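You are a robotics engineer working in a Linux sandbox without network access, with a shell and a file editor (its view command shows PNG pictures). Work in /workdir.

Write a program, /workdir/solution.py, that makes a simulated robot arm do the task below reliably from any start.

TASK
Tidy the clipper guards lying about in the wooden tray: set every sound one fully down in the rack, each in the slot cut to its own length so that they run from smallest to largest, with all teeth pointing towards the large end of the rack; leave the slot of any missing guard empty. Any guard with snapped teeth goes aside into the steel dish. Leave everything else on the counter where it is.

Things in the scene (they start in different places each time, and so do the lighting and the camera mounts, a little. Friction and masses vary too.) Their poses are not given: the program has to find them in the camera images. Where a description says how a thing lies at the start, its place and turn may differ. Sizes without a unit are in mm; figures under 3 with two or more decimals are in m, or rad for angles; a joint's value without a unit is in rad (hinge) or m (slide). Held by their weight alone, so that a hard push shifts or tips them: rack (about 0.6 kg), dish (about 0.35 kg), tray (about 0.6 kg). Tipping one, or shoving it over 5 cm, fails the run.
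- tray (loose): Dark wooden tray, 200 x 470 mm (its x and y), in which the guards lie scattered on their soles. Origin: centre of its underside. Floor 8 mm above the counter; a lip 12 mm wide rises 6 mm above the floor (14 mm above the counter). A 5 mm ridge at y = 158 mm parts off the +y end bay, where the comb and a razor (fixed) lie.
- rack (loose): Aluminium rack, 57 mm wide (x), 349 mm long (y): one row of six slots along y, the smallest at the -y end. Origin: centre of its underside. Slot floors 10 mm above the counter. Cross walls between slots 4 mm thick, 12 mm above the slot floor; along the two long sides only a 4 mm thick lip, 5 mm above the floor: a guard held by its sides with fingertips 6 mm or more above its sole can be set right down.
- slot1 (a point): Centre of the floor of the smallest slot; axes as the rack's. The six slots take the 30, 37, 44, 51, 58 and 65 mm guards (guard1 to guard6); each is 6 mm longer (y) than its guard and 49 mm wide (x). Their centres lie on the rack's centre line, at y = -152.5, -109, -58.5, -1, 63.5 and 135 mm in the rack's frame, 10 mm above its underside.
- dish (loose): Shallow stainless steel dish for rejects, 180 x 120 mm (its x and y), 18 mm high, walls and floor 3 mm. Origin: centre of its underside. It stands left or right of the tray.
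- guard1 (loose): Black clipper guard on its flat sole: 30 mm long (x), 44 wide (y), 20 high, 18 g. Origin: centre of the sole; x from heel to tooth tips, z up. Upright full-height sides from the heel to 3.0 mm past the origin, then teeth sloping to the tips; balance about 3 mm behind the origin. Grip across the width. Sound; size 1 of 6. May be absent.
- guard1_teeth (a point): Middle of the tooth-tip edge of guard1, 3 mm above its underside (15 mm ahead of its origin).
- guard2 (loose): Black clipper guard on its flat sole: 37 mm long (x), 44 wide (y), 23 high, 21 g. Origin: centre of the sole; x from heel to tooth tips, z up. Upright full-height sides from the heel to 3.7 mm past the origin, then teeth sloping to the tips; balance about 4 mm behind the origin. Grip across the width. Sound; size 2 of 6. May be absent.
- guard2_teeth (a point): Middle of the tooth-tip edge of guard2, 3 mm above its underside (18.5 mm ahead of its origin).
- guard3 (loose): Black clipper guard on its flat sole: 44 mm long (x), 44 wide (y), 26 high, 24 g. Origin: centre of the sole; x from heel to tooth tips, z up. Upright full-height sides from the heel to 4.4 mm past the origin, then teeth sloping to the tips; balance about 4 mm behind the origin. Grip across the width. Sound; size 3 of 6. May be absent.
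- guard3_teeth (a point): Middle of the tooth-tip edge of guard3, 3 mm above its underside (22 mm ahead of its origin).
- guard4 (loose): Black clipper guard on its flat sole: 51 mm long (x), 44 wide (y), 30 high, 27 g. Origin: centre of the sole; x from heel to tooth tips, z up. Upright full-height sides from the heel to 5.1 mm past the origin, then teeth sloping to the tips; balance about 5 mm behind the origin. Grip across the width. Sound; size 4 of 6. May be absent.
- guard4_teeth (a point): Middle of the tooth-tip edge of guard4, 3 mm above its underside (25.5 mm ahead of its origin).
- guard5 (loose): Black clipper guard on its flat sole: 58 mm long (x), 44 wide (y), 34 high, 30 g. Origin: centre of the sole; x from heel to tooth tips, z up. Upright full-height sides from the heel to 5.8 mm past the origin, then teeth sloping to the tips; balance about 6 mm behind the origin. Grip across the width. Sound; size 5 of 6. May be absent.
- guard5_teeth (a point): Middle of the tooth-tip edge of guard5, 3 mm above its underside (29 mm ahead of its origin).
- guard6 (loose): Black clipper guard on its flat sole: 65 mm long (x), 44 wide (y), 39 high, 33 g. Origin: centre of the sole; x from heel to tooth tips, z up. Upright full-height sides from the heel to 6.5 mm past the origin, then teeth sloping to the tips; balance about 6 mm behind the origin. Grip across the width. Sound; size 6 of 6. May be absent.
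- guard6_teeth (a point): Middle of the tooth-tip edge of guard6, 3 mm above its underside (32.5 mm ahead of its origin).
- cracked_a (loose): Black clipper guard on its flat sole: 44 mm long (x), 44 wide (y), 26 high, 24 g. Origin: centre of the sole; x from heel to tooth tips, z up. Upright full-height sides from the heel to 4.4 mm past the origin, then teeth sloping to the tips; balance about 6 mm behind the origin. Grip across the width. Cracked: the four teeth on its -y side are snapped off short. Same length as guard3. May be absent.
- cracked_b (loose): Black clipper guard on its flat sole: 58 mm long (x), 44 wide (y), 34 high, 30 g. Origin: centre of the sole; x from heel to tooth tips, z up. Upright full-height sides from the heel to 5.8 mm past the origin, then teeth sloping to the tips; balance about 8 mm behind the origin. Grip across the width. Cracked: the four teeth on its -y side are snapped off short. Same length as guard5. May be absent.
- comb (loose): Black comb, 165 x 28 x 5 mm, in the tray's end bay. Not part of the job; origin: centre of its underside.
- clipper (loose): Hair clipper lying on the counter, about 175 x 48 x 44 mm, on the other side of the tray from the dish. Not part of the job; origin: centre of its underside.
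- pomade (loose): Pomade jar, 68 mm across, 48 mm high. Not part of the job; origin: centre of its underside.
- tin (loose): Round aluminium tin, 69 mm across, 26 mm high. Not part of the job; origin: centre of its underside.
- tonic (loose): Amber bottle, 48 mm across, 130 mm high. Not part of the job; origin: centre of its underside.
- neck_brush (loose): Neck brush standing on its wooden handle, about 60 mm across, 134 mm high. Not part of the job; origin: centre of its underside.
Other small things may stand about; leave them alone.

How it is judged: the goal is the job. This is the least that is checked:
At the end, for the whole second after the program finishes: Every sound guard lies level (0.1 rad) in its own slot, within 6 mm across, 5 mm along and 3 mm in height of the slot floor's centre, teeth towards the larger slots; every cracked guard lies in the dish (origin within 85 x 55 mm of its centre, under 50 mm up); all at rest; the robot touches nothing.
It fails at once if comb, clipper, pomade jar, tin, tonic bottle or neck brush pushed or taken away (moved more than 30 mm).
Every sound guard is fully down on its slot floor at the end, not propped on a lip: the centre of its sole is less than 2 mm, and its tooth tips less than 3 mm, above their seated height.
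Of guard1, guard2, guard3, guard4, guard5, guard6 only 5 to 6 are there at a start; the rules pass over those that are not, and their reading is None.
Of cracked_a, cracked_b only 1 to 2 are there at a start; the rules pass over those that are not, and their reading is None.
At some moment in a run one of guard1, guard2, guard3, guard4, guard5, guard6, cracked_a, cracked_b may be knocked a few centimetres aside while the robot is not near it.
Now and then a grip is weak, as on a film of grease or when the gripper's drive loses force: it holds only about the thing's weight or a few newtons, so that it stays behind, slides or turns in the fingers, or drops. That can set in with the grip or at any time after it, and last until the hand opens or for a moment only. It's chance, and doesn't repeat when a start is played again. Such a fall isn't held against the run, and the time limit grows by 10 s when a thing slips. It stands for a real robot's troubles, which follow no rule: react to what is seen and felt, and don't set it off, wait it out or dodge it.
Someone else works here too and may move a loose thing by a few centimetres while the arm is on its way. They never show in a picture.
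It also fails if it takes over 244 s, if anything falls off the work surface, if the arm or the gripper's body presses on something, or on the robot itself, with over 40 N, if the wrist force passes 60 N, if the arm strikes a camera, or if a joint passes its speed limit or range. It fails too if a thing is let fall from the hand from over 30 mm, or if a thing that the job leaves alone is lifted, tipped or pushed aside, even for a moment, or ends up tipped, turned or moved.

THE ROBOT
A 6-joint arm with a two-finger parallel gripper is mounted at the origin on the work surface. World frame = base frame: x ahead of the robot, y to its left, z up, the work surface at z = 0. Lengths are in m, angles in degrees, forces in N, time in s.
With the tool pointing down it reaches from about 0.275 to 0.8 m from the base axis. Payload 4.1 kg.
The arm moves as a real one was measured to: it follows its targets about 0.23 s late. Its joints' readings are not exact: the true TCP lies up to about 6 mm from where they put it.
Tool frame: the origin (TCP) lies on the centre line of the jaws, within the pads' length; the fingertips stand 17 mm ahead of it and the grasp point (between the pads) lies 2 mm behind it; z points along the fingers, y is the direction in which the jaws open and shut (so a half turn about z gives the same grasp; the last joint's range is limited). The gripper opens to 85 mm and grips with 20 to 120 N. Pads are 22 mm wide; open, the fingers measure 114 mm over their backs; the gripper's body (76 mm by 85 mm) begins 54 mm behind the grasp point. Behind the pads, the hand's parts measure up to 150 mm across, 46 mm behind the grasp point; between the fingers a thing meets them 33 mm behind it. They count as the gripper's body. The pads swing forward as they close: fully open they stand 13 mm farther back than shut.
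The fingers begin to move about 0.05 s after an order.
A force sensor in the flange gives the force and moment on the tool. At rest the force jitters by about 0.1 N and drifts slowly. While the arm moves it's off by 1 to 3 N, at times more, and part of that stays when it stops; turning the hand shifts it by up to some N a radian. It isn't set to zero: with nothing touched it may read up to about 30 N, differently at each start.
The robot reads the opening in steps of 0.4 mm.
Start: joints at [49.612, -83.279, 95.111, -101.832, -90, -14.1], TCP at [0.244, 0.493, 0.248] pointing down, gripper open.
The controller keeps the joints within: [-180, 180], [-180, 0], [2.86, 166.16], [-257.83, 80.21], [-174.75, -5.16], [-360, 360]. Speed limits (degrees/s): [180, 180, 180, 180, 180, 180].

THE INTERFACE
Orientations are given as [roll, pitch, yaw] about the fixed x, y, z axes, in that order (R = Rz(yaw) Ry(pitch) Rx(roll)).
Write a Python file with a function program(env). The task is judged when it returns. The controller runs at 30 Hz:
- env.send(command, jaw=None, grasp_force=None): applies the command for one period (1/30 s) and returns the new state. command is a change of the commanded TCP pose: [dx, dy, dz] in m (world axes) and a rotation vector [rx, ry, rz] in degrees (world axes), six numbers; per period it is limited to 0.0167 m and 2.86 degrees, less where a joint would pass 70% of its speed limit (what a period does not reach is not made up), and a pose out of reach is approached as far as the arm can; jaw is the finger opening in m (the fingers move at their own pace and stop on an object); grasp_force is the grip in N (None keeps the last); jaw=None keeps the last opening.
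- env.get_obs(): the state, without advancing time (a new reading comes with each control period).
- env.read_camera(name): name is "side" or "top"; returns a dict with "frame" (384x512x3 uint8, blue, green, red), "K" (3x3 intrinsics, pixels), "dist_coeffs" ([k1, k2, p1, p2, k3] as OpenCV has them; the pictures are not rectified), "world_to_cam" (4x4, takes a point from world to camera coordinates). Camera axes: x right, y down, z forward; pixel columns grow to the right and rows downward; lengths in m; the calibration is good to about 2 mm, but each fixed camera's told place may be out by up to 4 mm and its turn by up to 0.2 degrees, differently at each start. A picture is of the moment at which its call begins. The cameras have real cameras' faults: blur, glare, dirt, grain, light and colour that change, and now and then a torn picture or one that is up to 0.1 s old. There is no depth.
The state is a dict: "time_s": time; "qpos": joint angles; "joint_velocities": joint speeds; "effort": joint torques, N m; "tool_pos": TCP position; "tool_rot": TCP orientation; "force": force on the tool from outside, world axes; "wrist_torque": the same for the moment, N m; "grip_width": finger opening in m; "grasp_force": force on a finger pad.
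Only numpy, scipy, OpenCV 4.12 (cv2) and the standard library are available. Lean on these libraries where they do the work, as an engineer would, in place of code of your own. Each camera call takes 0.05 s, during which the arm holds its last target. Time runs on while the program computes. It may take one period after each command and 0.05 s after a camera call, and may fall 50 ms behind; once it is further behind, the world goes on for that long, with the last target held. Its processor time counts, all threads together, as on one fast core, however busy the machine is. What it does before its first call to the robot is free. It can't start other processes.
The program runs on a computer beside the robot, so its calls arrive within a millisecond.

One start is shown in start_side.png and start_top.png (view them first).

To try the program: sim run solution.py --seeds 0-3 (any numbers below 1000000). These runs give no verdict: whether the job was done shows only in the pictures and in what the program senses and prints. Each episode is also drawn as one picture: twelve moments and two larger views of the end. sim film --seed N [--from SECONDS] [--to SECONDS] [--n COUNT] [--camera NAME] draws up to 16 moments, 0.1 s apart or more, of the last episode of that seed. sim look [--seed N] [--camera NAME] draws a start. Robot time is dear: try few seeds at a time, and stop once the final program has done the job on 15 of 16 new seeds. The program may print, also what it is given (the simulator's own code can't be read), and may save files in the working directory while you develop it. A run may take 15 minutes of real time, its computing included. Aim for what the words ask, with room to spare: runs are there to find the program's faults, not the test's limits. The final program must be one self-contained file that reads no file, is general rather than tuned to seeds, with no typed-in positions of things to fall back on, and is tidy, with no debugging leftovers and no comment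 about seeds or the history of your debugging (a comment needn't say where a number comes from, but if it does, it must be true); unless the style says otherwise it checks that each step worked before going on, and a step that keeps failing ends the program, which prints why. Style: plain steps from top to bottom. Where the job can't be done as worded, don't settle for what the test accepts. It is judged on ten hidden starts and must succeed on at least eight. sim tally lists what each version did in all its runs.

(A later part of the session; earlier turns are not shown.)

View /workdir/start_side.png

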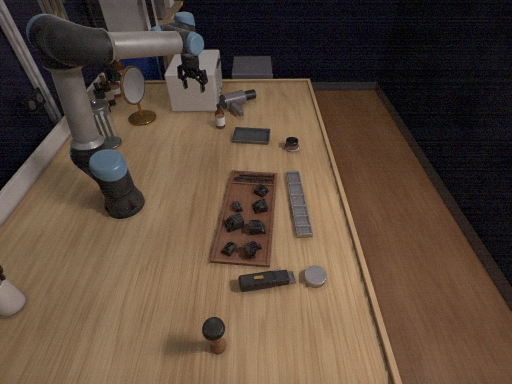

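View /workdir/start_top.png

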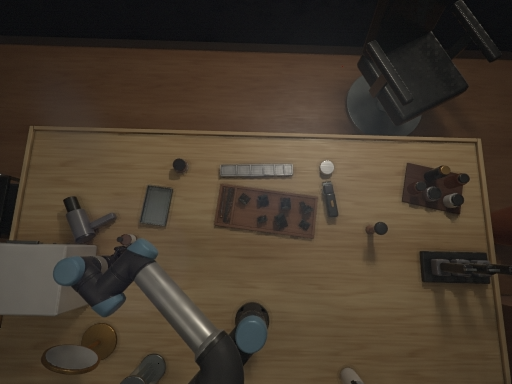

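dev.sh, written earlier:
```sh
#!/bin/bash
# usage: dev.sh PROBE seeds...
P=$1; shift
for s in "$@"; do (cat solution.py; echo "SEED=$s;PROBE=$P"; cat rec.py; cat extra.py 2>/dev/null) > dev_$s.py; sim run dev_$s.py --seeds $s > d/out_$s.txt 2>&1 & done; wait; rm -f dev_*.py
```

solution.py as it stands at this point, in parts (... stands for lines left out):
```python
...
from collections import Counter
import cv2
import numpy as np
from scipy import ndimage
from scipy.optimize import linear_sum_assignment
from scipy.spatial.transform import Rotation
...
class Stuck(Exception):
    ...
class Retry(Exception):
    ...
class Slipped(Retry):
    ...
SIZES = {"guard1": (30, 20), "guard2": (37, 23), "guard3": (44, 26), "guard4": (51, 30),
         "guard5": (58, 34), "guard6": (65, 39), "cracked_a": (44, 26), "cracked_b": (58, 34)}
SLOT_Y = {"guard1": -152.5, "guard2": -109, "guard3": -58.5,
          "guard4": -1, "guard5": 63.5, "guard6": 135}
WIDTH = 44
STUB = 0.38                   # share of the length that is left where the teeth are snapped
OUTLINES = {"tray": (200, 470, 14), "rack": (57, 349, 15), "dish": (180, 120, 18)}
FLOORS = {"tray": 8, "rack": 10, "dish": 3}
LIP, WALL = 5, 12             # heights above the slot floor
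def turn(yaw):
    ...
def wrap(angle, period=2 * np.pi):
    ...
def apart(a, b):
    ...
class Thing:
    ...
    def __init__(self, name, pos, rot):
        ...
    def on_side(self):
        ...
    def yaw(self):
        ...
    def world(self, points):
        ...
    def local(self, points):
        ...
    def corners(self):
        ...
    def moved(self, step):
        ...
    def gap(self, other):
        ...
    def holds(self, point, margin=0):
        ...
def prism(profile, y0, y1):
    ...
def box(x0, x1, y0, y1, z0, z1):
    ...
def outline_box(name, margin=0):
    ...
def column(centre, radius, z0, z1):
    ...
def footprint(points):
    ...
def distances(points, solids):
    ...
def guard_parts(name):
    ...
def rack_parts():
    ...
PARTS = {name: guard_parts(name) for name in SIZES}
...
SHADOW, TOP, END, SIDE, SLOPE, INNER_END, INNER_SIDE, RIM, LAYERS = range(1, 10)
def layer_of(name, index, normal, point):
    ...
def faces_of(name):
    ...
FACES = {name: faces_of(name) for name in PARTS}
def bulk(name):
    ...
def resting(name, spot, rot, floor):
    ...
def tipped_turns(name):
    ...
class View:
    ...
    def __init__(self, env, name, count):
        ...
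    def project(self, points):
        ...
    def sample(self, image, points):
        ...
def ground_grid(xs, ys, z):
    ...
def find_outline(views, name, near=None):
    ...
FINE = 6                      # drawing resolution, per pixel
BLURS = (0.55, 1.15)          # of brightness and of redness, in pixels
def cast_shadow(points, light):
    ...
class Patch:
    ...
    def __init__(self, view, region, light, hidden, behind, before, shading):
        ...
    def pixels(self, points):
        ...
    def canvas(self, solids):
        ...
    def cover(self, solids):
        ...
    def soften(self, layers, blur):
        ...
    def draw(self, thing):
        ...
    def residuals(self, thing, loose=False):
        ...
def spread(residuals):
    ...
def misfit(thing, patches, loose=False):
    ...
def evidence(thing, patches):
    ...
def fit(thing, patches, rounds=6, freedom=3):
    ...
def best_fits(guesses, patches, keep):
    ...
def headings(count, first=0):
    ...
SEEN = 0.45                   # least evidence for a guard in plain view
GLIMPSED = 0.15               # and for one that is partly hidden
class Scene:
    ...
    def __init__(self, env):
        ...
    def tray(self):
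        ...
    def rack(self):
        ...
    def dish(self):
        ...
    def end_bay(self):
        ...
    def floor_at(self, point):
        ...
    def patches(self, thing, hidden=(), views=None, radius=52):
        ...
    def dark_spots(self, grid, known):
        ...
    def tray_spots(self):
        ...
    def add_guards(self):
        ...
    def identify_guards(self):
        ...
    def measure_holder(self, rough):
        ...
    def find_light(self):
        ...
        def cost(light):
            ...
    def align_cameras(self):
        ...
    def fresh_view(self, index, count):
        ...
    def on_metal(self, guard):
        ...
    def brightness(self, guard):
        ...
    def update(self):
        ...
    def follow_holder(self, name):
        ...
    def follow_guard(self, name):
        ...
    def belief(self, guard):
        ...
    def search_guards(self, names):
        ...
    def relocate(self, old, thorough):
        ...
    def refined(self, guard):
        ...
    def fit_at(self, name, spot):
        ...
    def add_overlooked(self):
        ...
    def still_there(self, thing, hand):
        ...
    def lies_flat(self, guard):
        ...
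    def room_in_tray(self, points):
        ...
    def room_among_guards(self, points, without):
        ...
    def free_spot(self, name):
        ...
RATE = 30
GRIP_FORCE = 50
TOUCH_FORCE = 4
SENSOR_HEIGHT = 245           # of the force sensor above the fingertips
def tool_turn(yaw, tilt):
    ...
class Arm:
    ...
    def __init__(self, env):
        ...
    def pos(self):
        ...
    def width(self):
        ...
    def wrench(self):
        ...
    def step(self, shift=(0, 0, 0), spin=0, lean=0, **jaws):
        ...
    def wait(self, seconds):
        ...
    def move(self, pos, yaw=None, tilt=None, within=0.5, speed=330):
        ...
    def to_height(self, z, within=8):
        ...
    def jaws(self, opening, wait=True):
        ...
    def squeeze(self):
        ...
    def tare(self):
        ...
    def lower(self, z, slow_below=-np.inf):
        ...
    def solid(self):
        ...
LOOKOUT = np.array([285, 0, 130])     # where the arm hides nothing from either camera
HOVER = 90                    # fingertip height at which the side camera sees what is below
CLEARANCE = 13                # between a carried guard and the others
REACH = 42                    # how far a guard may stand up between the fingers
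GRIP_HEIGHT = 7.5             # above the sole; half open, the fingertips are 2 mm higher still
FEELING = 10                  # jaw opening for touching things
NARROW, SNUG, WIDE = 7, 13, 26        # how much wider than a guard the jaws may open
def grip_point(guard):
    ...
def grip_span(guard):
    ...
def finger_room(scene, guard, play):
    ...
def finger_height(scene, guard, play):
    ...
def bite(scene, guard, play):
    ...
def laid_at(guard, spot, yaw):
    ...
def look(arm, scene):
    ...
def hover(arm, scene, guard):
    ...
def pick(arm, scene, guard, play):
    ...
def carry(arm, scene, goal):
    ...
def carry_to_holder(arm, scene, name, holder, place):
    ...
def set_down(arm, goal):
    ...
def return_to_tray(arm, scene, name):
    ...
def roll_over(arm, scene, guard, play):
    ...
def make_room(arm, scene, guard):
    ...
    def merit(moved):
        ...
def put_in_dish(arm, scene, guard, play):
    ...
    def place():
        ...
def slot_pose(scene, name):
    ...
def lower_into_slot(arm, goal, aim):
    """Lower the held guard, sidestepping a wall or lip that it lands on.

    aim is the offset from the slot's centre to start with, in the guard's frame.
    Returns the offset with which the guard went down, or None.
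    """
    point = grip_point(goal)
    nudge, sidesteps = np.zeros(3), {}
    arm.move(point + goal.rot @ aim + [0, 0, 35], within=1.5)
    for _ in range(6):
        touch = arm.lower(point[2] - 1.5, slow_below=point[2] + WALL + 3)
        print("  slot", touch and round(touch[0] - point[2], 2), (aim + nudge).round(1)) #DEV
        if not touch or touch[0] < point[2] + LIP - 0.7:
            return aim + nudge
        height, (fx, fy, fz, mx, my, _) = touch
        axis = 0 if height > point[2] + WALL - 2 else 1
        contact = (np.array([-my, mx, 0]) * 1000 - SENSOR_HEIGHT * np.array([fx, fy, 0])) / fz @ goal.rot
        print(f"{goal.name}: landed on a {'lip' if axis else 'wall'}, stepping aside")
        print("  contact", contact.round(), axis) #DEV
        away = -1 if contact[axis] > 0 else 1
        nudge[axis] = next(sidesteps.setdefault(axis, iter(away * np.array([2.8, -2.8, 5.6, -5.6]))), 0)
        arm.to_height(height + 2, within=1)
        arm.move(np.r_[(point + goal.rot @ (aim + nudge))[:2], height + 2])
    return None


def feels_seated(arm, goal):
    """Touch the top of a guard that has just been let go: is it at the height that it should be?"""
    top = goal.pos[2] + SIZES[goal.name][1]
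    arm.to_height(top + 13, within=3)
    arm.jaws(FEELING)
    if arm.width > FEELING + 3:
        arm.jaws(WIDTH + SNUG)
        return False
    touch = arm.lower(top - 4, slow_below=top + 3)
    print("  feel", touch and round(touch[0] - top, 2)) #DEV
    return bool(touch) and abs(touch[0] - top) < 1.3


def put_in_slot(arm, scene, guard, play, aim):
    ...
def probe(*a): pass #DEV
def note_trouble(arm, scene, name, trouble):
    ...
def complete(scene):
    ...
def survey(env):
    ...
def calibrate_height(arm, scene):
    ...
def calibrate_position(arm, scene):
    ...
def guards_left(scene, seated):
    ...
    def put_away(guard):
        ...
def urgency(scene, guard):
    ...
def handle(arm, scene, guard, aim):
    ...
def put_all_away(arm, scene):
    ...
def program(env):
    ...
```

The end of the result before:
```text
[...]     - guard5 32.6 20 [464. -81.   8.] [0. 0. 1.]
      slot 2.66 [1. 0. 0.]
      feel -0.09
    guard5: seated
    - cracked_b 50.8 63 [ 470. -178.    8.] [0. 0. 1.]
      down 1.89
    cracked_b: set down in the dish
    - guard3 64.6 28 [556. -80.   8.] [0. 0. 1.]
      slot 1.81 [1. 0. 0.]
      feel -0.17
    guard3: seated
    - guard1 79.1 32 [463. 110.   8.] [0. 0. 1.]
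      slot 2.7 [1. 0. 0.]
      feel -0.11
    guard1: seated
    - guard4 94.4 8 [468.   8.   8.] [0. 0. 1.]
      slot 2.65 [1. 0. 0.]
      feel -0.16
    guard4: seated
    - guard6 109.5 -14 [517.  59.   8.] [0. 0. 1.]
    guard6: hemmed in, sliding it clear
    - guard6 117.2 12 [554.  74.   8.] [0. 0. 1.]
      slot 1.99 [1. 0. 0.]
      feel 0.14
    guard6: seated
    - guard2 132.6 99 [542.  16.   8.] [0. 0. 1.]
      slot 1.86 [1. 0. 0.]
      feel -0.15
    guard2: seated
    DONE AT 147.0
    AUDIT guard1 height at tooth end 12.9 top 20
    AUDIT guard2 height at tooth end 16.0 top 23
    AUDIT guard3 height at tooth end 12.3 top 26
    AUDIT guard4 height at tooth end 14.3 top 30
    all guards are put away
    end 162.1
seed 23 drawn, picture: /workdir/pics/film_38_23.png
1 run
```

```bash
cd /workdir; sed -i 's/touch\[0\] < point\[2\] + LIP - 0.7/touch[0] < point[2] + LIP - 0.3/; s/abs(touch\[0\] - top) < 1.3/abs(touch[0] - top) < 1.6/' solution.py; cp solution.py solution_dev.py; sed -i 's/cat solution.py/cat solution_dev.py/' dev.sh; rm extra.py
python3 - <<'E'
import re
s=''.join(l for l in open('/workdir/solution_dev.py') if '#DEV' not in l)
s=re.sub(r'\n{4,}','\n\n\n',s)
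open('/workdir/solution.py','w').write(s)
E
awk 'length>120{print FILENAME": "FNR": "length}' solution.py; wc -l solution.py; sed -n '1,35p;355,720p' solution.py
```

```bash
cd /workdir; sed -n '720,1200p' solution.py
```

```text
solution.py: 472: 123
solution.py: 482: 130
solution.py: 572: 125
solution.py: 619: 121
solution.py: 643: 125
solution.py: 655: 131
solution.py: 707: 123
1207 solution.py
"""Sort clipper guards from a tray into their rack, and the cracked ones into a dish.

The things are found by fitting their shapes to both cameras' pictures. The arm is tied to
the cameras by one touch and one trial move, and each guard's seat is checked by touch.
Lengths are in mm and angles in radians, except where the robot's interface is called.
"""
from collections import Counter

import cv2
import numpy as np
from scipy import ndimage
from scipy.optimize import linear_sum_assignment
from scipy.spatial.transform import Rotation

cv2.setNumThreads(1)


class Stuck(Exception):
    """A step keeps failing, so the program ends."""


class Retry(Exception):
    """A step failed; look again and have another go."""


class Slipped(Retry):
    """The held guard has left the fingers."""


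# ---------------------------------------------------------------- the things

SIZES = {"guard1": (30, 20), "guard2": (37, 23), "guard3": (44, 26), "guard4": (51, 30),
         "guard5": (58, 34), "guard6": (65, 39), "cracked_a": (44, 26), "cracked_b": (58, 34)}
SLOT_Y = {"guard1": -152.5, "guard2": -109, "guard3": -58.5,
          "guard4": -1, "guard5": 63.5, "guard6": 135}

def spread(residuals):
    return np.abs(residuals).sum(axis=1, keepdims=True) / max(residuals.shape[1], 1) + 0.1


def misfit(thing, patches, loose=False):
    """Log of the unexplained spread, averaged over views and channels."""
    return np.mean([np.log(spread(patch.residuals(thing, loose))) for patch in patches])


def evidence(thing, patches):
    """How much better the pictures are explained with the thing than without it."""
    return misfit(thing.moved([300, 0, 0]), patches) - misfit(thing, patches)


def fit(thing, patches, rounds=6, freedom=3):
    """Gauss-Newton fit of the pose, with outliers such as glints weighted down."""
    radius = np.abs(PARTS[thing.name][0]).max()
    probes = np.diag([1, 1, 1 / radius, 1, 1 / radius, 1 / radius])[:freedom, :freedom]
    for _ in range(rounds):
        here = [patch.residuals(thing) for patch in patches]
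        weights = np.hstack([1 / np.hypot(2 * spread(r), r) for r in here]).ravel()
        here = np.hstack(here).ravel() * weights
        slopes = np.array([np.hstack([patch.residuals(thing.moved(probe)) for patch in patches]).ravel()
                           for probe in probes]) * weights - here
        step = np.linalg.solve(slopes @ slopes.T + 0.02 * np.eye(freedom), -slopes @ here)
        thing = thing.moved(np.clip(1.4 * step, -5, 5) @ probes)
        if np.abs(step).max() < 0.15:
            break
    return thing


def best_fits(guesses, patches, keep):
    """Fit the most promising guesses; returns (misfit, thing) pairs, the best first."""
    guesses = sorted(guesses, key=lambda guess: misfit(guess, patches, loose=True))[:keep]
    fits = [fit(guess, patches, rounds=4) for guess in guesses]
    return sorted(((misfit(thing, patches), thing) for thing in fits), key=lambda pair: pair[0])


def headings(count, first=0):
    return [turn(first + 2 * np.pi * i / count) for i in range(count)]


# ---------------------------------------------------------------- the scene

SEEN = 0.45                   # least evidence for a guard in plain view
GLIMPSED = 0.15               # and for one that is partly hidden


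class Scene:
    """Where everything is, in the top camera's coordinates."""

    def __init__(self, env):
        self.env = env
        self.views = [View(env, name, 6) for name in ("top", "side")]
        self.light = np.zeros(2)          # a shadow's offset per unit of height
        self.guards = {}
        self.unsure = set()               # guards whose pose is no more than a hint
        self.clarity = {}                 # each guard's evidence at the start
        self.holders = {name: find_outline(self.views, name) for name in OUTLINES}
        top, side = self.patches(self.tray)
        self.holders["tray"] = fit(self.tray, [top])
        self.views[1].fix[2] = fit(self.tray, [side]).pos - self.tray.pos

        self.add_guards()
        self.find_light()
        self.align_cameras()
        self.add_guards()
        self.identify_guards()
        self.find_light()
        self.align_cameras()
        for name, guard in self.guards.items():
            patches = self.patches(guard)
            self.guards[name] = fit(guard, patches)
            self.clarity[name] = evidence(self.guards[name], patches)

        for holder in list(self.holders.values()):
            self.measure_holder(holder)
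        patches = self.patches(self.rack)
        swapped = fit(self.rack.moved([0, 0, np.pi]), patches)
        if misfit(swapped, patches) < misfit(self.rack, patches) - 0.04:
            self.holders["rack"] = swapped
        self.first_views, self.first_holders = self.views, dict(self.holders)

    @property
    def tray(self):
        return self.holders["tray"]

    @property
    def rack(self):
        return self.holders["rack"]

    @property
    def dish(self):
        return self.holders["dish"]

    def end_bay(self):
        return self.tray.world(box(-90, 90, 166, 225, 8, 14))

    def floor_at(self, point):
        return max([FLOORS[name] for name, holder in self.holders.items() if holder.holds(point)], default=0)

    def patches(self, thing, hidden=(), views=None, radius=52):
        others = [guard.corners() for guard in self.guards.values() if guard is not thing]
        hidden, behind, walls = [*hidden, *others], [], []
        if thing.name in SIZES:
            floor = self.floor_at(thing.pos)
            region = column(thing.world(bulk(thing.name)), radius, floor, floor + 34)
            hidden.append(self.end_bay())
            behind = [holder for holder in self.holders.values() if holder.holds(thing.pos, margin=radius + 8)]
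            if self.rack.holds(thing.pos):
                walls = [self.rack.world(wall) for wall in PARTS["rack"][-7:]]
        else:
            region = thing.world(outline_box(thing.name, 23))
            hidden.append(thing.world(box(-70, 70, -205, 215, 8, 20)) if thing.name == "tray" else self.tray.corners())
        patches = []
        for view in views or self.views:
            before = [wall for wall in walls if apart(wall.mean(axis=0), view.centre) < apart(thing.pos, view.centre) - 12]
            patches.append(Patch(view, region, self.light, hidden, behind, before, others))
        return patches

    def dark_spots(self, grid, known):
        """Points of a 3 mm grid that look darker and greyer than their surroundings, best first."""
        score = 0
        for view in self.views:
            soft = cv2.GaussianBlur(view.channels, (0, 0), 1.0).sum(axis=2)
            depth = cv2.morphologyEx(soft, cv2.MORPH_BLACKHAT, cv2.getStructuringElement(cv2.MORPH_ELLIPSE, (23, 23)))
            depth /= np.percentile(view.sample(soft, self.tray.world(ground_grid([-60, 0, 60], np.arange(-200, 150, 20), 8))), 75)
            for solid in [self.end_bay()] + [guard.corners() for guard in known]:
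                cv2.fillConvexPoly(depth, cv2.convexHull(np.round(view.project(solid)).astype(np.int32)), 0)
            score = score + np.sqrt(np.clip(view.sample(depth, grid), 0, 0.6)) / 2
        score = ndimage.gaussian_filter(score ** 2, 3.5, mode="constant")
        peaks = (score == ndimage.maximum_filter(score, 19)) & (score > 0.22)
        spots = grid[peaks][np.argsort(-score[peaks])]
        return [spot for spot in spots if all(apart(spot, g.world(bulk(g.name))) > 32 for g in known)]

    def tray_spots(self):
        grid = self.tray.world(ground_grid(np.arange(-90, 91, 3), np.arange(-225, 160, 3), 22))
        return self.dark_spots(grid, self.guards.values())

    def add_guards(self):
        """Fit a guard, as yet of no sure kind, to each unexplained dark spot in the tray."""
        spots = dict(enumerate(self.tray_spots()[:10], start=len(self.guards)))
        self.guards.update({key: resting("guard2", spot, turn(0), FLOORS["tray"]) for key, spot in spots.items()})
        for key, spot in spots.items():
            patches = self.patches(self.guards[key])
            guesses = [resting(name, spot, rot, FLOORS["tray"]) for rot in headings(12)
                       for name in ("guard1", "guard3", "guard5", "cracked_a", "cracked_b")]
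            self.guards[key] = best_fits(guesses, patches, 3)[0][1]
        self.guards = dict(enumerate(g for g in self.guards.values() if evidence(g, self.patches(g)) > GLIMPSED))
        if not self.guards:
            raise Stuck("cannot see any guard in the tray")

    def identify_guards(self):
        """Try every kind on every guard, then share the kinds out so that none is used twice."""
        names, table = list(SIZES), []
        gains = np.zeros((len(self.guards), len(names)))
        for i, guard in enumerate(self.guards.values()):
            patches = self.patches(guard)
            spot = guard.world(bulk(guard.name))
            guesses = [resting(name, spot, rot, FLOORS["tray"]) for name in names for rot in headings(12, guard.yaw)]
            table.append({thing.name: thing for _, thing in reversed(best_fits(guesses, patches, 9))})
            for name, thing in table[i].items():
                gains[i, names.index(name)] = evidence(thing, patches)
        pairs = zip(*linear_sum_assignment(np.maximum(gains, SEEN), maximize=True))
        self.guards = {names[j]: table[i][names[j]] for i, j in pairs if gains[i, j] > SEEN}

    def measure_holder(self, rough):
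        """Fit from several starts, as the rack's cross walls give false fits a few mm apart."""
        patches = self.patches(rough)
        holder = fit(rough, patches, rounds=8)
        starts = [holder.moved([0, y, 0]) for y in (-6, 0, 6)]
        self.holders[rough.name] = fit(best_fits(starts, patches, 3)[0][1], patches)

    def find_light(self):
        """Find the direction and length of the guards' shadows."""
        patches = {key: self.patches(guard) for key, guard in self.guards.items()}

        def cost(light):
            for patch in sum(patches.values(), []):
                patch.light, patch.shade = light, patch.canvas([])
            return sum(misfit(guard, patches[key]) for key, guard in self.guards.items())

        for radius in (0.25, 0.12) if self.light.any() else (0.6, 0.25):
            self.light = min([self.light] + [self.light + radius * rot[:2, 0] for rot in headings(8)], key=cost)

    def align_cameras(self):
        """Correct the side camera so that it sees the guards where the top camera does."""
        seen = np.array([[fit(g, [patch], rounds=3).pos for patch in self.patches(g)] for g in self.guards.values()])
        middle, gaps = seen[:, 0, :2].mean(axis=0), seen[:, 1] - seen[:, 0]
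        basis = np.c_[seen[:, 0, :2] - middle, np.ones(len(seen))]
        weighted = basis.T
        for _ in range(4):
            fix = np.linalg.solve(weighted @ basis + np.diag([200, 150, 0]) ** 2, weighted @ gaps)
            weighted = basis.T / (1 + ((gaps - basis @ fix) ** 2).sum(axis=1) / 4)
        fix[2] -= middle @ fix[:2]
        self.views[1].fix += fix

    def fresh_view(self, index, count):
        view = View(self.env, ("top", "side")[index], count)
        view.fix = self.views[index].fix
        return view

    def on_metal(self, guard):
        """In the rack or the dish a guard's pose cannot be measured well; its darkness can."""
        return self.rack.holds(guard.pos) or self.dish.holds(guard.pos)

    def brightness(self, guard):
        """Of a guard's place in the rack or the dish, as a share of what it was when empty."""
        holder = "rack" if self.rack.holds(guard.pos) else "dish"
        length, height = SIZES[guard.name]
        along = length * np.linspace(-0.35, 0.3 if guard.name in SLOT_Y else -0.15, 4)
        points = guard.world(ground_grid(along, np.linspace(-15, 15, 4), 0.4 * height))
        first_points = self.first_holders[holder].world(self.holders[holder].local(points))
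        counter = ground_grid(np.arange(400, 760, 15), np.arange(-450, 450, 15), 0)
        shares = []
        for view, first in zip(self.views, self.first_views):
            exposure = np.median(view.sample(view.channels, counter)[..., 0] / first.sample(first.channels, counter)[..., 0])
            share = view.sample(view.channels, points)[..., 0] / first.sample(first.channels, first_points)[..., 0]
            shares.append(np.percentile(share, 75) / exposure)
        return np.mean(shares)

    def update(self):
        """Take new pictures and follow whatever has moved."""
        for _ in range(3):
            self.views = [self.fresh_view(index, 4) for index in (0, 1)]
            for name in OUTLINES:
                self.follow_holder(name)
            strays = [name for name in self.guards if name in self.unsure or not self.follow_guard(name)]
            self.search_guards(strays)
            lost = [name for name in strays if self.belief(self.guards[name]) < 0.4]
            if not lost:
                self.unsure.clear()
                return
        raise Stuck(f"cannot find {' and '.join(lost)} again")

    def follow_holder(self, name):
        old = self.holders[name]
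        patches = self.patches(old)
        now = find_outline(self.views, name, near=old)
        now = fit(now if now.gap(old) > 12 else old, patches)
        if now.gap(old) > 5 and misfit(now, patches) < misfit(old, patches) - 0.12:
            print(f"the {name} has moved")
            for key, guard in self.guards.items():
                if old.holds(guard.pos):
                    self.guards[key] = Thing(key, now.world(old.local(guard.pos)), now.rot @ old.rot.T @ guard.rot)
            self.measure_holder(now)

    def follow_guard(self, name):
        """Whether a guard is plainly still about where it was."""
        guard = self.guards[name]
        if self.on_metal(guard):
            return self.brightness(guard) < 0.8
        patches = self.patches(guard)
        now = fit(guard, patches, rounds=5)
        gain = evidence(now, patches)
        if gain > (0.7 if now.gap(guard) < 3 else 0.9) * self.clarity[name]:
            self.guards[name] = now
        return self.guards[name] is now

    def belief(self, guard):
        """About 1 for a pose that is as clearly right as the guard's first one was."""
        if not self.on_metal(guard):
            return evidence(guard, self.patches(guard)) / self.clarity[guard.name]
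        return np.interp(self.brightness(guard), [0.7, 0.9, 1], [0.5, 0.4, 0]) + evidence(guard, self.patches(guard)) / 2

    def search_guards(self, names):
        """Find guards again. Touching guards can be taken for each other, so two orders are tried."""
        olds = sorted((self.guards[name] for name in names), key=lambda guard: SIZES[guard.name], reverse=True)
        outcomes = []
        for order in (olds, olds[::-1])[:len(olds)]:
            for old in order:
                del self.guards[old.name]
            for thorough in (False, True):
                for old in order:
                    self.relocate(old, thorough)
            beliefs = [self.belief(self.guards[name]) for name in names]
            outcomes.append((sum(beliefs), dict(self.guards)))
            if min(beliefs) > 0.7:
                break
        if outcomes:
            self.guards = max(outcomes, key=lambda outcome: outcome[0])[1]

    def relocate(self, old, thorough):
        """Look for a guard as if it had slid from its old pose; if thorough, also at any dark spot near it."""
        name = old.name
        found = [self.refined(self.guards.pop(name))] if name in self.guards else []
        if not found or self.belief(found[0]) < 0.8:
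            steps = [np.zeros(2)] + [radius * rot[:2, 0] for radius in (14, 28, 42, 56) for rot in headings(radius // 3 + 3)]
            spot = old.world(bulk(name))
            slid = [resting(name, spot[:2] + step, turn(spin) @ old.rot, self.floor_at(spot + [*step, 0]))
                    for step in steps for spin in (-0.35, 0, 0.35)]
            wide = self.patches(old, radius=95)
            found += [self.refined(thing) for _, thing in best_fits(slid, wide, 3)]
            if self.on_metal(old):
                found.append(old)
        if thorough and (name in self.unsure or max(map(self.belief, found)) < 0.8):
            steps = np.arange(-105, 106, 3)
            spots = self.dark_spots(ground_grid(old.pos[0] + steps, old.pos[1] + steps, 20), self.guards.values())
            found += [self.fit_at(name, spot)[1] for spot in spots[:3]]
        self.guards[name] = max(found, key=lambda guard: self.belief(guard) + 0.08 * (guard is old) + 0.04 * self.lies_flat(guard))

    def refined(self, guard):
        return fit(guard, self.patches(guard))

    def fit_at(self, name, spot):
        """(evidence, pose) of a guard at a spot: on its sole, unless tipped or leaning fits clearly better."""
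        floor = self.floor_at(spot)
        guesses = [resting(name, spot, rot, floor) for rot in headings(16)]
        patches = self.patches(guesses[0])
        best = fit(best_fits(guesses, patches, 3)[0][1], patches)
        if name in self.clarity and evidence(best, patches) > GLIMPSED / 2:
            guesses = [resting(name, spot, rot @ tip, floor) for rot in headings(12) for tip in tipped_turns(name)]
            tipped = fit(best_fits(guesses, patches, 6)[0][1], patches)
            leaning = [fit(thing, patches, rounds=8, freedom=6) for thing in (best, tipped)]
            options = zip((0, 0.04, 0.14, 0.18), (best, tipped, *leaning))
            best = min(options, key=lambda option: option[0] + misfit(option[1], patches))[1]
        return evidence(best, patches), best

    def add_overlooked(self):
        """Look in the tray for a guard that was missed at first. Returns whether there is one."""
        found = [self.fit_at(name, spot) for spot in self.tray_spots()[:2] for name in SIZES if name not in self.guards]
        gain, guard = max(found, key=lambda pair: pair[0], default=(0, None))
        if gain > SEEN:
            self.guards[guard.name], self.clarity[guard.name] = guard, gain
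        return gain > SEEN

    def still_there(self, thing, hand):
        """A last look from the side, with the hand above the thing: does no other place fit better?"""
        patches = self.patches(thing, [hand], [self.fresh_view(1, 3)])
        elsewhere = [thing.moved(radius * rot[:, 0]) for radius in (12, 24, 36) for rot in headings(10)]
        rival_misfit, rival = best_fits(elsewhere, patches, 1)[0]
        if rival.gap(thing) > 7 and rival_misfit < misfit(thing, patches) - 0.15:
            return False
        return thing.name not in SIZES or self.on_metal(thing) or evidence(thing, patches) > GLIMPSED

    def lies_flat(self, guard):
        """On its sole, on the floor."""
        return guard.rot[2, 2] > 0.999 and abs(guard.pos[2] - self.floor_at(guard.pos)) < 1

    def room_in_tray(self, points):
        """Distance from points to the tray's lips and ridge."""
        x, y, _ = self.tray.local(points).T
        return np.min([88 - np.abs(x), y + 223, 155 - y], axis=0)

    def room_among_guards(self, points, without):
        """Distance from points to the nearest other guard."""
        return distances(points, [guard.world(part) for name, guard in self.guards.items() if name != without
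                                  for part in PARTS[name]])

    def free_spot(self, name):
        """A place in the tray that is well away from its lips and from the other guards."""
        spots = self.tray.world(ground_grid(np.arange(-48, 49, 4), np.arange(-180, 116, 4), FLOORS["tray"]).reshape(-1, 3))
        room = np.minimum(self.room_in_tray(spots) + 6, self.room_among_guards(spots, name))
        return spots[np.argmax(np.minimum(room, 70) - 0.01 * np.linalg.norm(spots - self.tray.pos, axis=1))]


# ---------------------------------------------------------------- the arm

RATE = 30
GRIP_FORCE = 50
TOUCH_FORCE = 4
SENSOR_HEIGHT = 245           # of the force sensor above the fingertips


def tool_turn(yaw, tilt):
```

```text
def tool_turn(yaw, tilt):
    return Rotation.from_euler("xyz", [np.pi, tilt, yaw])


class Arm:
    """Moves the fingertips in the scene's coordinates. The tool points down unless tilted."""

    def __init__(self, env):
        self.env, self.state = env, env.get_obs()
        self.offset = np.array([0, 0, 21.0])      # the robot's TCP minus the fingertips in the scene
        self.target = self.state["tool_pos"] * 1000
        self.yaw, self.tilt = np.radians(self.state["tool_rot"][2]), 0
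        self.held_width = 0                       # of what is in the hand
        self.carry_height = 0                     # at which that clears everything

    @property
    def pos(self):
        return self.state["tool_pos"] * 1000 - self.offset

    @property
    def width(self):
        return self.state["grip_width"] * 1000

    @property
    def wrench(self):
        return np.r_[self.state["force"], self.state["wrist_torque"]]

    def step(self, shift=(0, 0, 0), spin=0, lean=0, **jaws):
        before = tool_turn(self.yaw, self.tilt)
        self.target, self.yaw, self.tilt = self.target + shift, self.yaw + spin, self.tilt + lean
        rotation = (tool_turn(self.yaw, self.tilt) * before.inv()).as_rotvec(degrees=True)
        self.state = self.env.send(np.r_[np.divide(shift, 1000), rotation], **jaws)
        if self.width < self.held_width - 8:
            self.held_width = 0
            raise Slipped("slipped out of the fingers")

    def wait(self, seconds):
        for _ in range(round(seconds * RATE)):
            self.step()

    def move(self, pos, yaw=None, tilt=None, within=0.5, speed=330):
        """Straight, smooth move that returns once the arm is within the given distance."""
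        shift = pos + self.offset - self.target
        spin = 0 if yaw is None else yaw - self.yaw
        lean = 0 if tilt is None else tilt - self.tilt
        length, angle = np.linalg.norm(shift), np.degrees(np.hypot(spin, 1.5 * lean))
        seconds = max(np.pi / 2 * length / speed, np.pi / 2 * angle / 82, np.sqrt(length / 380))
        for share in np.diff(1 - np.cos(np.linspace(0, np.pi, int(seconds * RATE) + 3))) / 2:
            self.step(share * shift, share * spin, share * lean)
        for _ in range(2 * RATE):
            actual = Rotation.from_euler("xyz", self.state["tool_rot"], degrees=True)
            twist = (actual * tool_turn(self.yaw, self.tilt).inv()).magnitude()
            if max(np.linalg.norm(self.pos - pos), 50 * twist) < within:
                return
            self.step()
        raise Stuck(f"the arm does not get to {np.round(pos)}")

    def to_height(self, z, within=8):
        self.move(np.r_[(self.target - self.offset)[:2], z], within=within)

    def jaws(self, opening, wait=True):
        self.held_width = 0
        self.step(jaw=opening / 1000, grasp_force=GRIP_FORCE)
        for _ in range(RATE if wait else 0):
            if abs(self.width - opening) < 1.5:
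                break
            self.step()

    def squeeze(self):
        """Close the jaws until they stop."""
        self.jaws(0, wait=False)
        widths = []
        while len(widths) < 6 or widths[-4] - widths[-1] > 0.5:
            self.step()
            widths.append(self.width)

    def tare(self):
        """The wrench with nothing touched."""
        readings = []
        for _ in range(4):
            self.step()
            readings.append(self.wrench)
        return np.mean(readings, axis=0)

    def lower(self, z, slow_below=-np.inf):
        """Go down to z, or until something is felt. Returns None, or the height and the wrench felt."""
        rest = self.tare()
        for _ in range(10 * RATE):
            if self.wrench[2] - rest[2] > TOUCH_FORCE:
                height, felt = self.pos[2], [self.wrench - rest]
                self.step([0, 0, height + self.offset[2] + 1 - self.target[2]])
                for _ in range(5):
                    felt.append(self.wrench - rest)
                    self.step()
                return height, np.mean([wrench for wrench in felt if wrench[2] > TOUCH_FORCE], axis=0)
            if self.pos[2] < z + 0.4:
                break
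            aim = self.target[2] - self.offset[2]
            self.step([0, 0, -np.clip(aim - z, 0, (28 if aim > slow_below else 13) / RATE)])
        return None

    def solid(self):
        """The space that the hand and what it holds take up."""
        return column(self.pos, 48, self.pos[2] - 8, self.pos[2] + 250)


# ---------------------------------------------------------------- handling one guard

LOOKOUT = np.array([285, 0, 130])     # where the arm hides nothing from either camera
HOVER = 90                    # fingertip height at which the side camera sees what is below
CLEARANCE = 13                # between a carried guard and the others
REACH = 42                    # how far a guard may stand up between the fingers
GRIP_HEIGHT = 7.5             # above the sole; half open, the fingertips are 2 mm higher still
FEELING = 10                  # jaw opening for touching things
NARROW, SNUG, WIDE = 7, 13, 26        # how much wider than a guard the jaws may open


def grip_point(guard):
    """Where the fingertips go: on the upright part of both sides."""
    length, tall = SIZES[guard.name]
    along = -0.14 * length if guard.name in SLOT_Y else (STUB / 2 - 0.5) * length + 1
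    x, y, _ = guard.world([along, 0, tall / 2])
    heights = guard.corners()[:, 2]
    return np.array([x, y, max(heights.min() + GRIP_HEIGHT, heights.max() - REACH)])


def grip_span(guard):
    return SIZES[guard.name][1] if guard.on_side else WIDTH


def finger_room(scene, guard, play):
    """Distance from the open fingers to the nearest other guard."""
    inner = (grip_span(guard) + play) / 2
    fingers = np.array([[x, side * y, 0] for x in (-11, -4, 4, 11) for y in (inner, inner + 14) for side in (-1, 1)])
    return scene.room_among_guards(grip_point(guard) + fingers @ turn(guard.yaw).T, guard.name).min()


def finger_height(scene, guard, play):
    """How far down the fingers may go, so as not to catch the tray, the rack or the dish with the guard."""
    point, reach = grip_point(guard), (grip_span(guard) + play) / 2 + 15
    sweep = footprint(point + box(-13, 13, -reach, reach, 0, 0) @ turn(guard.yaw).T)
    solids = [holder.world(part) for holder in scene.holders.values() for part in PARTS[holder.name]]
    return max([point[2]] + [solid[:, 2].max() + 0.5 for solid in solids
                             if cv2.intersectConvexConvex(sweep, footprint(solid))[0] > 0])


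def bite(scene, guard, play):
    """How much of the guard's height the fingers get hold of."""
    return guard.corners()[:, 2].max() - finger_height(scene, guard, play)


def laid_at(guard, spot, yaw):
    """The guard, the same way up as now, on the floor at a spot."""
    return resting(guard.name, spot, turn(yaw - guard.yaw) @ guard.rot, spot[2])


def look(arm, scene):
    """Move the arm out of the way and update the scene."""
    arm.to_height(max(HOVER, arm.pos[2]), within=25)
    arm.move(LOOKOUT, None if arm.held_width else 0, 0, within=25, speed=450)
    scene.update()


def hover(arm, scene, guard):
    """Go above a guard and make sure that it is still there."""
    arm.move(np.r_[grip_point(guard)[:2], HOVER], wrap(guard.yaw, np.pi), within=6, speed=450)
    if not scene.still_there(guard, arm.solid()):
        raise Retry("no longer where it was")
    nearby = [other for other in scene.guards.values() if apart(other.pos, guard.pos) < 85]
    arm.to_height(max(other.corners()[:, 2].max() for other in nearby) + 4, within=2)


def pick(arm, scene, guard, play):
    """Grip a guard and lift it. Returns whether the fingers got right down."""
    opening = grip_span(guard) + play
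    arm.jaws(opening, wait=False)
    hover(arm, scene, guard)
    height = finger_height(scene, guard, play)
    touch = arm.lower(height)
    if touch and touch[0] > guard.corners()[:, 2].max() - 9:
        raise Retry("a finger met something on the way down")
    if touch:
        arm.to_height(touch[0] + 1.5, within=1)
    for _ in range(3):
        arm.squeeze()
        if abs(arm.width - grip_span(guard) + 1) > 3:
            break
        if arm.state["grasp_force"] > GRIP_FORCE / 2:
            tops = [other.corners()[:, 2].max() for other in scene.guards.values() if other is not guard]
            arm.carry_height = max(tops + [45]) + CLEARANCE + arm.pos[2] - guard.corners()[:, 2].min()
            arm.held_width = arm.width
            arm.to_height(arm.carry_height)
            return not touch and height < grip_point(guard)[2] + 0.5
        print(f"{guard.name}: weak grip, gripping again")
        arm.jaws(opening)
    arm.jaws(opening)
    raise Retry("no good grip")


def carry(arm, scene, goal):
    """Bring the held guard above its goal pose."""
    spin = wrap(goal.yaw - scene.guards[goal.name].yaw)
    if abs(spin) > 3 and abs(arm.yaw + spin) > np.pi:
        spin -= np.sign(spin) * 2 * np.pi
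    arm.move(np.r_[grip_point(goal)[:2], arm.carry_height], arm.yaw + spin, within=3, speed=260)
    scene.guards[goal.name] = goal


def carry_to_holder(arm, scene, name, holder, place):
    """Carry the held guard to place(), and once more if the holder has been moved meanwhile."""
    carry(arm, scene, place())
    if not scene.still_there(scene.holders[holder], arm.solid()):
        held = scene.guards.pop(name)
        try:
            look(arm, scene)
        finally:
            scene.guards[name] = held
        carry(arm, scene, place())


def set_down(arm, goal):
    """Lower the held guard onto an open floor and let go. Returns whether it landed as expected."""
    height = grip_point(goal)[2]
    arm.to_height(height + 35, within=2)
    touch = arm.lower(height - 4, slow_below=height + 4)
    arm.jaws(arm.held_width + 11)
    return bool(touch) and abs(touch[0] - height - 1) < 2.5


def return_to_tray(arm, scene, name):
    """Put the held guard down in the tray, from where it can be gripped afresh."""
    guard = scene.guards[name]
    goal = laid_at(guard, scene.free_spot(name), guard.yaw + wrap(scene.tray.yaw - guard.yaw, np.pi))
    carry(arm, scene, goal)
    set_down(arm, goal)
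    scene.unsure.add(name)


def roll_over(arm, scene, guard, play):
    """Set a tipped guard down on an edge, so that it falls on to its heel, or from there on to its sole."""
    print(f"{guard.name}: tipped, rolling it over")
    pick(arm, scene, guard, play)
    goal = laid_at(guard, scene.free_spot(guard.name), guard.yaw + wrap(scene.tray.yaw + np.pi / 2 - guard.yaw, np.pi))
    carry(arm, scene, goal)
    next_up = goal.rot[:, 2 if goal.rot[2, 0] > 0.7 else 0]
    tilt = -np.radians(58) * np.sign(next_up @ turn(arm.yaw)[:, 0])
    arm.move(arm.pos + [0, 0, 10], tilt=tilt, within=2)
    arm.lower(FLOORS["tray"] - 4)
    scene.unsure.add(guard.name)
    arm.jaws(arm.held_width + 16)


def make_room(arm, scene, guard):
    """Slide a hemmed-in guard to where it can be gripped, with the fingertips on its top."""
    def merit(moved):
        corners = moved.corners()
        to_rims = (scene.room_in_tray(corners) if scene.tray.holds(guard.pos)
                   else distances(corners, [holder.corners() for holder in scene.holders.values()]))
        free = min(to_rims.min(), scene.room_among_guards(corners, guard.name).min(), 2)
        grip = min(finger_room(scene, moved, SNUG), 10) + min(bite(scene, moved, SNUG), 12)
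        return grip + 3 * free - 0.05 * apart(moved.pos, guard.pos)

    print(f"{guard.name}: hemmed in, sliding it clear")
    goal = max((guard.moved(reach * rot[:, 0]) for reach in (15, 28, 40) for rot in headings(16)), key=merit)
    arm.jaws(FEELING, wait=False)
    hover(arm, scene, guard)
    rest = arm.tare()
    if not arm.lower(guard.corners()[:, 2].max() - 6, slow_below=np.inf):
        raise Retry("cannot feel its top")
    steps = int(apart(goal.pos, guard.pos))
    for shift in [np.zeros(3)] * 20 + [(goal.pos - guard.pos) / steps] * steps + [np.zeros(3)] * 8:
        press = arm.wrench[2] - rest[2]
        arm.step(shift + [0, 0, np.clip(0.008 * (press - 9), -0.1, 0.3)])
    scene.guards[guard.name] = goal


def put_in_dish(arm, scene, guard, play):
    """Each cracked guard has its own half of the dish."""
    def place():
        spot = scene.dish.world([-40 if guard.name == "cracked_a" else 40, 0, FLOORS["dish"]])
        return laid_at(guard, spot, guard.yaw + wrap(scene.dish.yaw - guard.yaw, np.pi))

    pick(arm, scene, guard, play)
    carry_to_holder(arm, scene, guard.name, "dish", place)
    set_down(arm, place())
    print(f"{guard.name}: set down in the dish")


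def slot_pose(scene, name):
    return Thing(name, scene.rack.world([0, SLOT_Y[name], FLOORS["rack"]]), turn(scene.rack.yaw + np.pi / 2))


def lower_into_slot(arm, goal, aim):
    """Lower the held guard, sidestepping a wall or lip that it lands on.

    aim is the offset from the slot's centre to start with, in the guard's frame.
    Returns the offset with which the guard went down, or None.
    """
    point = grip_point(goal)
    nudge, sidesteps = np.zeros(3), {}
    arm.move(point + goal.rot @ aim + [0, 0, 35], within=1.5)
    for _ in range(6):
        touch = arm.lower(point[2] - 1.5, slow_below=point[2] + WALL + 3)
        if not touch or touch[0] < point[2] + LIP - 0.3:
            return aim + nudge
        height, (fx, fy, fz, mx, my, _) = touch
        axis = 0 if height > point[2] + WALL - 2 else 1
        contact = (np.array([-my, mx, 0]) * 1000 - SENSOR_HEIGHT * np.array([fx, fy, 0])) / fz @ goal.rot
        print(f"{goal.name}: landed on a {'lip' if axis else 'wall'}, stepping aside")
        away = -1 if contact[axis] > 0 else 1
        nudge[axis] = next(sidesteps.setdefault(axis, iter(away * np.array([2.8, -2.8, 5.6, -5.6]))), 0)
        arm.to_height(height + 2, within=1)
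        arm.move(np.r_[(point + goal.rot @ (aim + nudge))[:2], height + 2])
    return None


def feels_seated(arm, goal):
    """Touch the top of a guard that has just been let go: is it at the height that it should be?"""
    top = goal.pos[2] + SIZES[goal.name][1]
    arm.to_height(top + 13, within=3)
    arm.jaws(FEELING)
    if arm.width > FEELING + 3:
        arm.jaws(WIDTH + SNUG)
        return False
    touch = arm.lower(top - 4, slow_below=top + 3)
    return bool(touch) and abs(touch[0] - top) < 1.6


def put_in_slot(arm, scene, guard, play, aim):
    """Set a guard in its slot and feel its top. Returns whether it is seated, and improves the aim."""
    name, offset = guard.name, None
    if pick(arm, scene, guard, play):
        carry_to_holder(arm, scene, name, "rack", lambda: slot_pose(scene, name))
        goal = slot_pose(scene, name)
        offset = lower_into_slot(arm, goal, aim)
    if offset is None:
        print(f"{name}: does not go into its slot as held, so it goes back to the tray")
        arm.to_height(arm.carry_height)
        return_to_tray(arm, scene, name)
        return False
    arm.jaws(WIDTH + 10)
    if not feels_seated(arm, goal):
        print(f"{name}: not right down in its slot")
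        return False
    print(f"{name}: seated")
    aim += 0.6 * (offset - aim)
    return True


def note_trouble(arm, scene, name, trouble):
    """Have the guard searched for afresh; if it slipped on the way, from below the hand."""
    print(f"{name}: {trouble}")
    scene.unsure.add(name)
    guard = scene.guards[name]
    if isinstance(trouble, Slipped) and apart(arm.pos, grip_point(guard)) > 5:
        spot = np.r_[arm.pos[:2], scene.floor_at(arm.pos)]
        scene.guards[name] = laid_at(guard, spot, guard.yaw + wrap(arm.yaw - guard.yaw, np.pi))


# ---------------------------------------------------------------- the steps of the job

def complete(scene):
    """There are always five or more sound guards and a cracked one."""
    return 5 <= len(scene.guards.keys() & SLOT_Y.keys()) < len(scene.guards)


def survey(env):
    """Find the tray, the rack, the dish and the guards."""
    scene = Scene(env)
    if not complete(scene):
        scene = Scene(env)
    print("found", ", ".join(sorted(scene.guards)))
    return scene


def calibrate_height(arm, scene):
    """Find the true fingertip height on the floor of the largest slot."""
    for _ in range(3):
        point = slot_pose(scene, "guard6").pos
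        arm.jaws(FEELING, wait=False)
        arm.move(np.r_[point[:2], HOVER + 40], wrap(scene.rack.yaw, np.pi), within=10, speed=450)
        if scene.still_there(scene.rack, arm.solid()):
            arm.move(point + [0, 0, WALL + 10], within=2)
            touch = arm.lower(point[2] - 10, slow_below=point[2] + 12)
            arm.to_height(HOVER)
            if touch and abs(touch[0] - point[2]) < 8 and scene.still_there(scene.rack, arm.solid()):
                arm.offset[2] += touch[0] - point[2]
                return
        look(arm, scene)
    raise Stuck("cannot feel the floor of the rack")


def calibrate_position(arm, scene):
    """Turn a guard half round in the tray; where it lands shows the arm's error in the pictures."""
    tries, errors = Counter(), []
    for _ in range(6):
        guards = [g for g in scene.guards.values() if scene.lies_flat(g) and scene.tray.holds(g.pos)]
        guard = max(guards, key=lambda g: min(finger_room(scene, g, WIDE), 14) - 8 * (g.name not in SLOT_Y)
                    - 0.05 * abs(SIZES[g.name][0] - 40) - 3 * tries[g.name])
        tries[guard.name] += 1
        goal = laid_at(guard, scene.free_spot(guard.name), guard.yaw + np.pi)
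        try:
            pick(arm, scene, guard, WIDE)
            carry(arm, scene, goal)
            landed = set_down(arm, goal)
        except Retry as trouble:
            note_trouble(arm, scene, guard.name, trouble)
            landed = False
        look(arm, scene)
        after = scene.guards[guard.name]
        # An error along the guard counts twice, once at each end of the turn; across it, once.
        error = goal.rot @ (goal.local(after.pos) * [0.5, 1, 0])
        if np.linalg.norm(error) < 15 and abs(wrap(after.yaw - goal.yaw)) < 0.1:
            # A guard that was not felt to land may have slid, so a second result has to bear it out.
            if landed or any(apart(error, earlier) < 2 for earlier in errors):
                arm.offset -= error
                return
            errors.append(error)
    raise Stuck("cannot match the arm to the pictures")


def guards_left(scene, seated):
    """The guards that are not yet put away, or no longer."""
    def put_away(guard):
        if guard.name in SLOT_Y:
            return guard.name in seated and guard.gap(slot_pose(scene, guard.name)) < 4
        return scene.dish.holds(guard.pos, margin=-15)

    return [guard for guard in scene.guards.values() if not put_away(guard)]


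def urgency(scene, guard):
    """Strays come first and tipped guards last; between them, big guards with room for the fingers."""
    stray = not scene.tray.holds(guard.pos, margin=-12)
    tipped = guard.name in SLOT_Y and guard.rot[2, 2] < 0.8
    return stray, not tipped, min(finger_room(scene, guard, SNUG), 12), SIZES[guard.name]


def handle(arm, scene, guard, aim):
    """Take a guard one move towards its place. Returns whether that seated it in its slot."""
    in_tray = scene.tray.holds(guard.pos, margin=-12)
    well_seen = scene.lies_flat(guard) and not scene.on_metal(guard)
    plays = [play for play in ([] if well_seen else [WIDE]) + [SNUG, NARROW]
             if finger_room(scene, guard, play) > 1.5 and bite(scene, guard, play) > 5]
    play = plays[0] if plays else NARROW
    if well_seen and not plays:
        make_room(arm, scene, guard)
    elif guard.name not in SLOT_Y:
        put_in_dish(arm, scene, guard, play)
    elif in_tray and well_seen:
        return put_in_slot(arm, scene, guard, play, aim)
    elif in_tray and guard.rot[2, 2] < 0.8:
        roll_over(arm, scene, guard, play)
    else:
        pick(arm, scene, guard, play)
        return_to_tray(arm, scene, guard.name)
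    return False


def put_all_away(arm, scene):
    aim = np.array([1.0, 0, 0])           # cancels the mean miss found by probing the slots' walls
    seated, tries = set(), Counter()
    while guards_left(scene, seated) or scene.add_overlooked():
        guard = max(guards_left(scene, seated), key=lambda g: urgency(scene, g))
        seated.discard(guard.name)
        tries[guard.name] += 1
        if tries[guard.name] > 8:
            raise Stuck(f"cannot put {guard.name} away")
        try:
            if handle(arm, scene, guard, aim):
                seated.add(guard.name)
        except Retry as trouble:
            note_trouble(arm, scene, guard.name, trouble)
        look(arm, scene)
    if not complete(scene):
        raise Stuck("a guard is not accounted for")


def program(env):
    try:
        arm = Arm(env)
```

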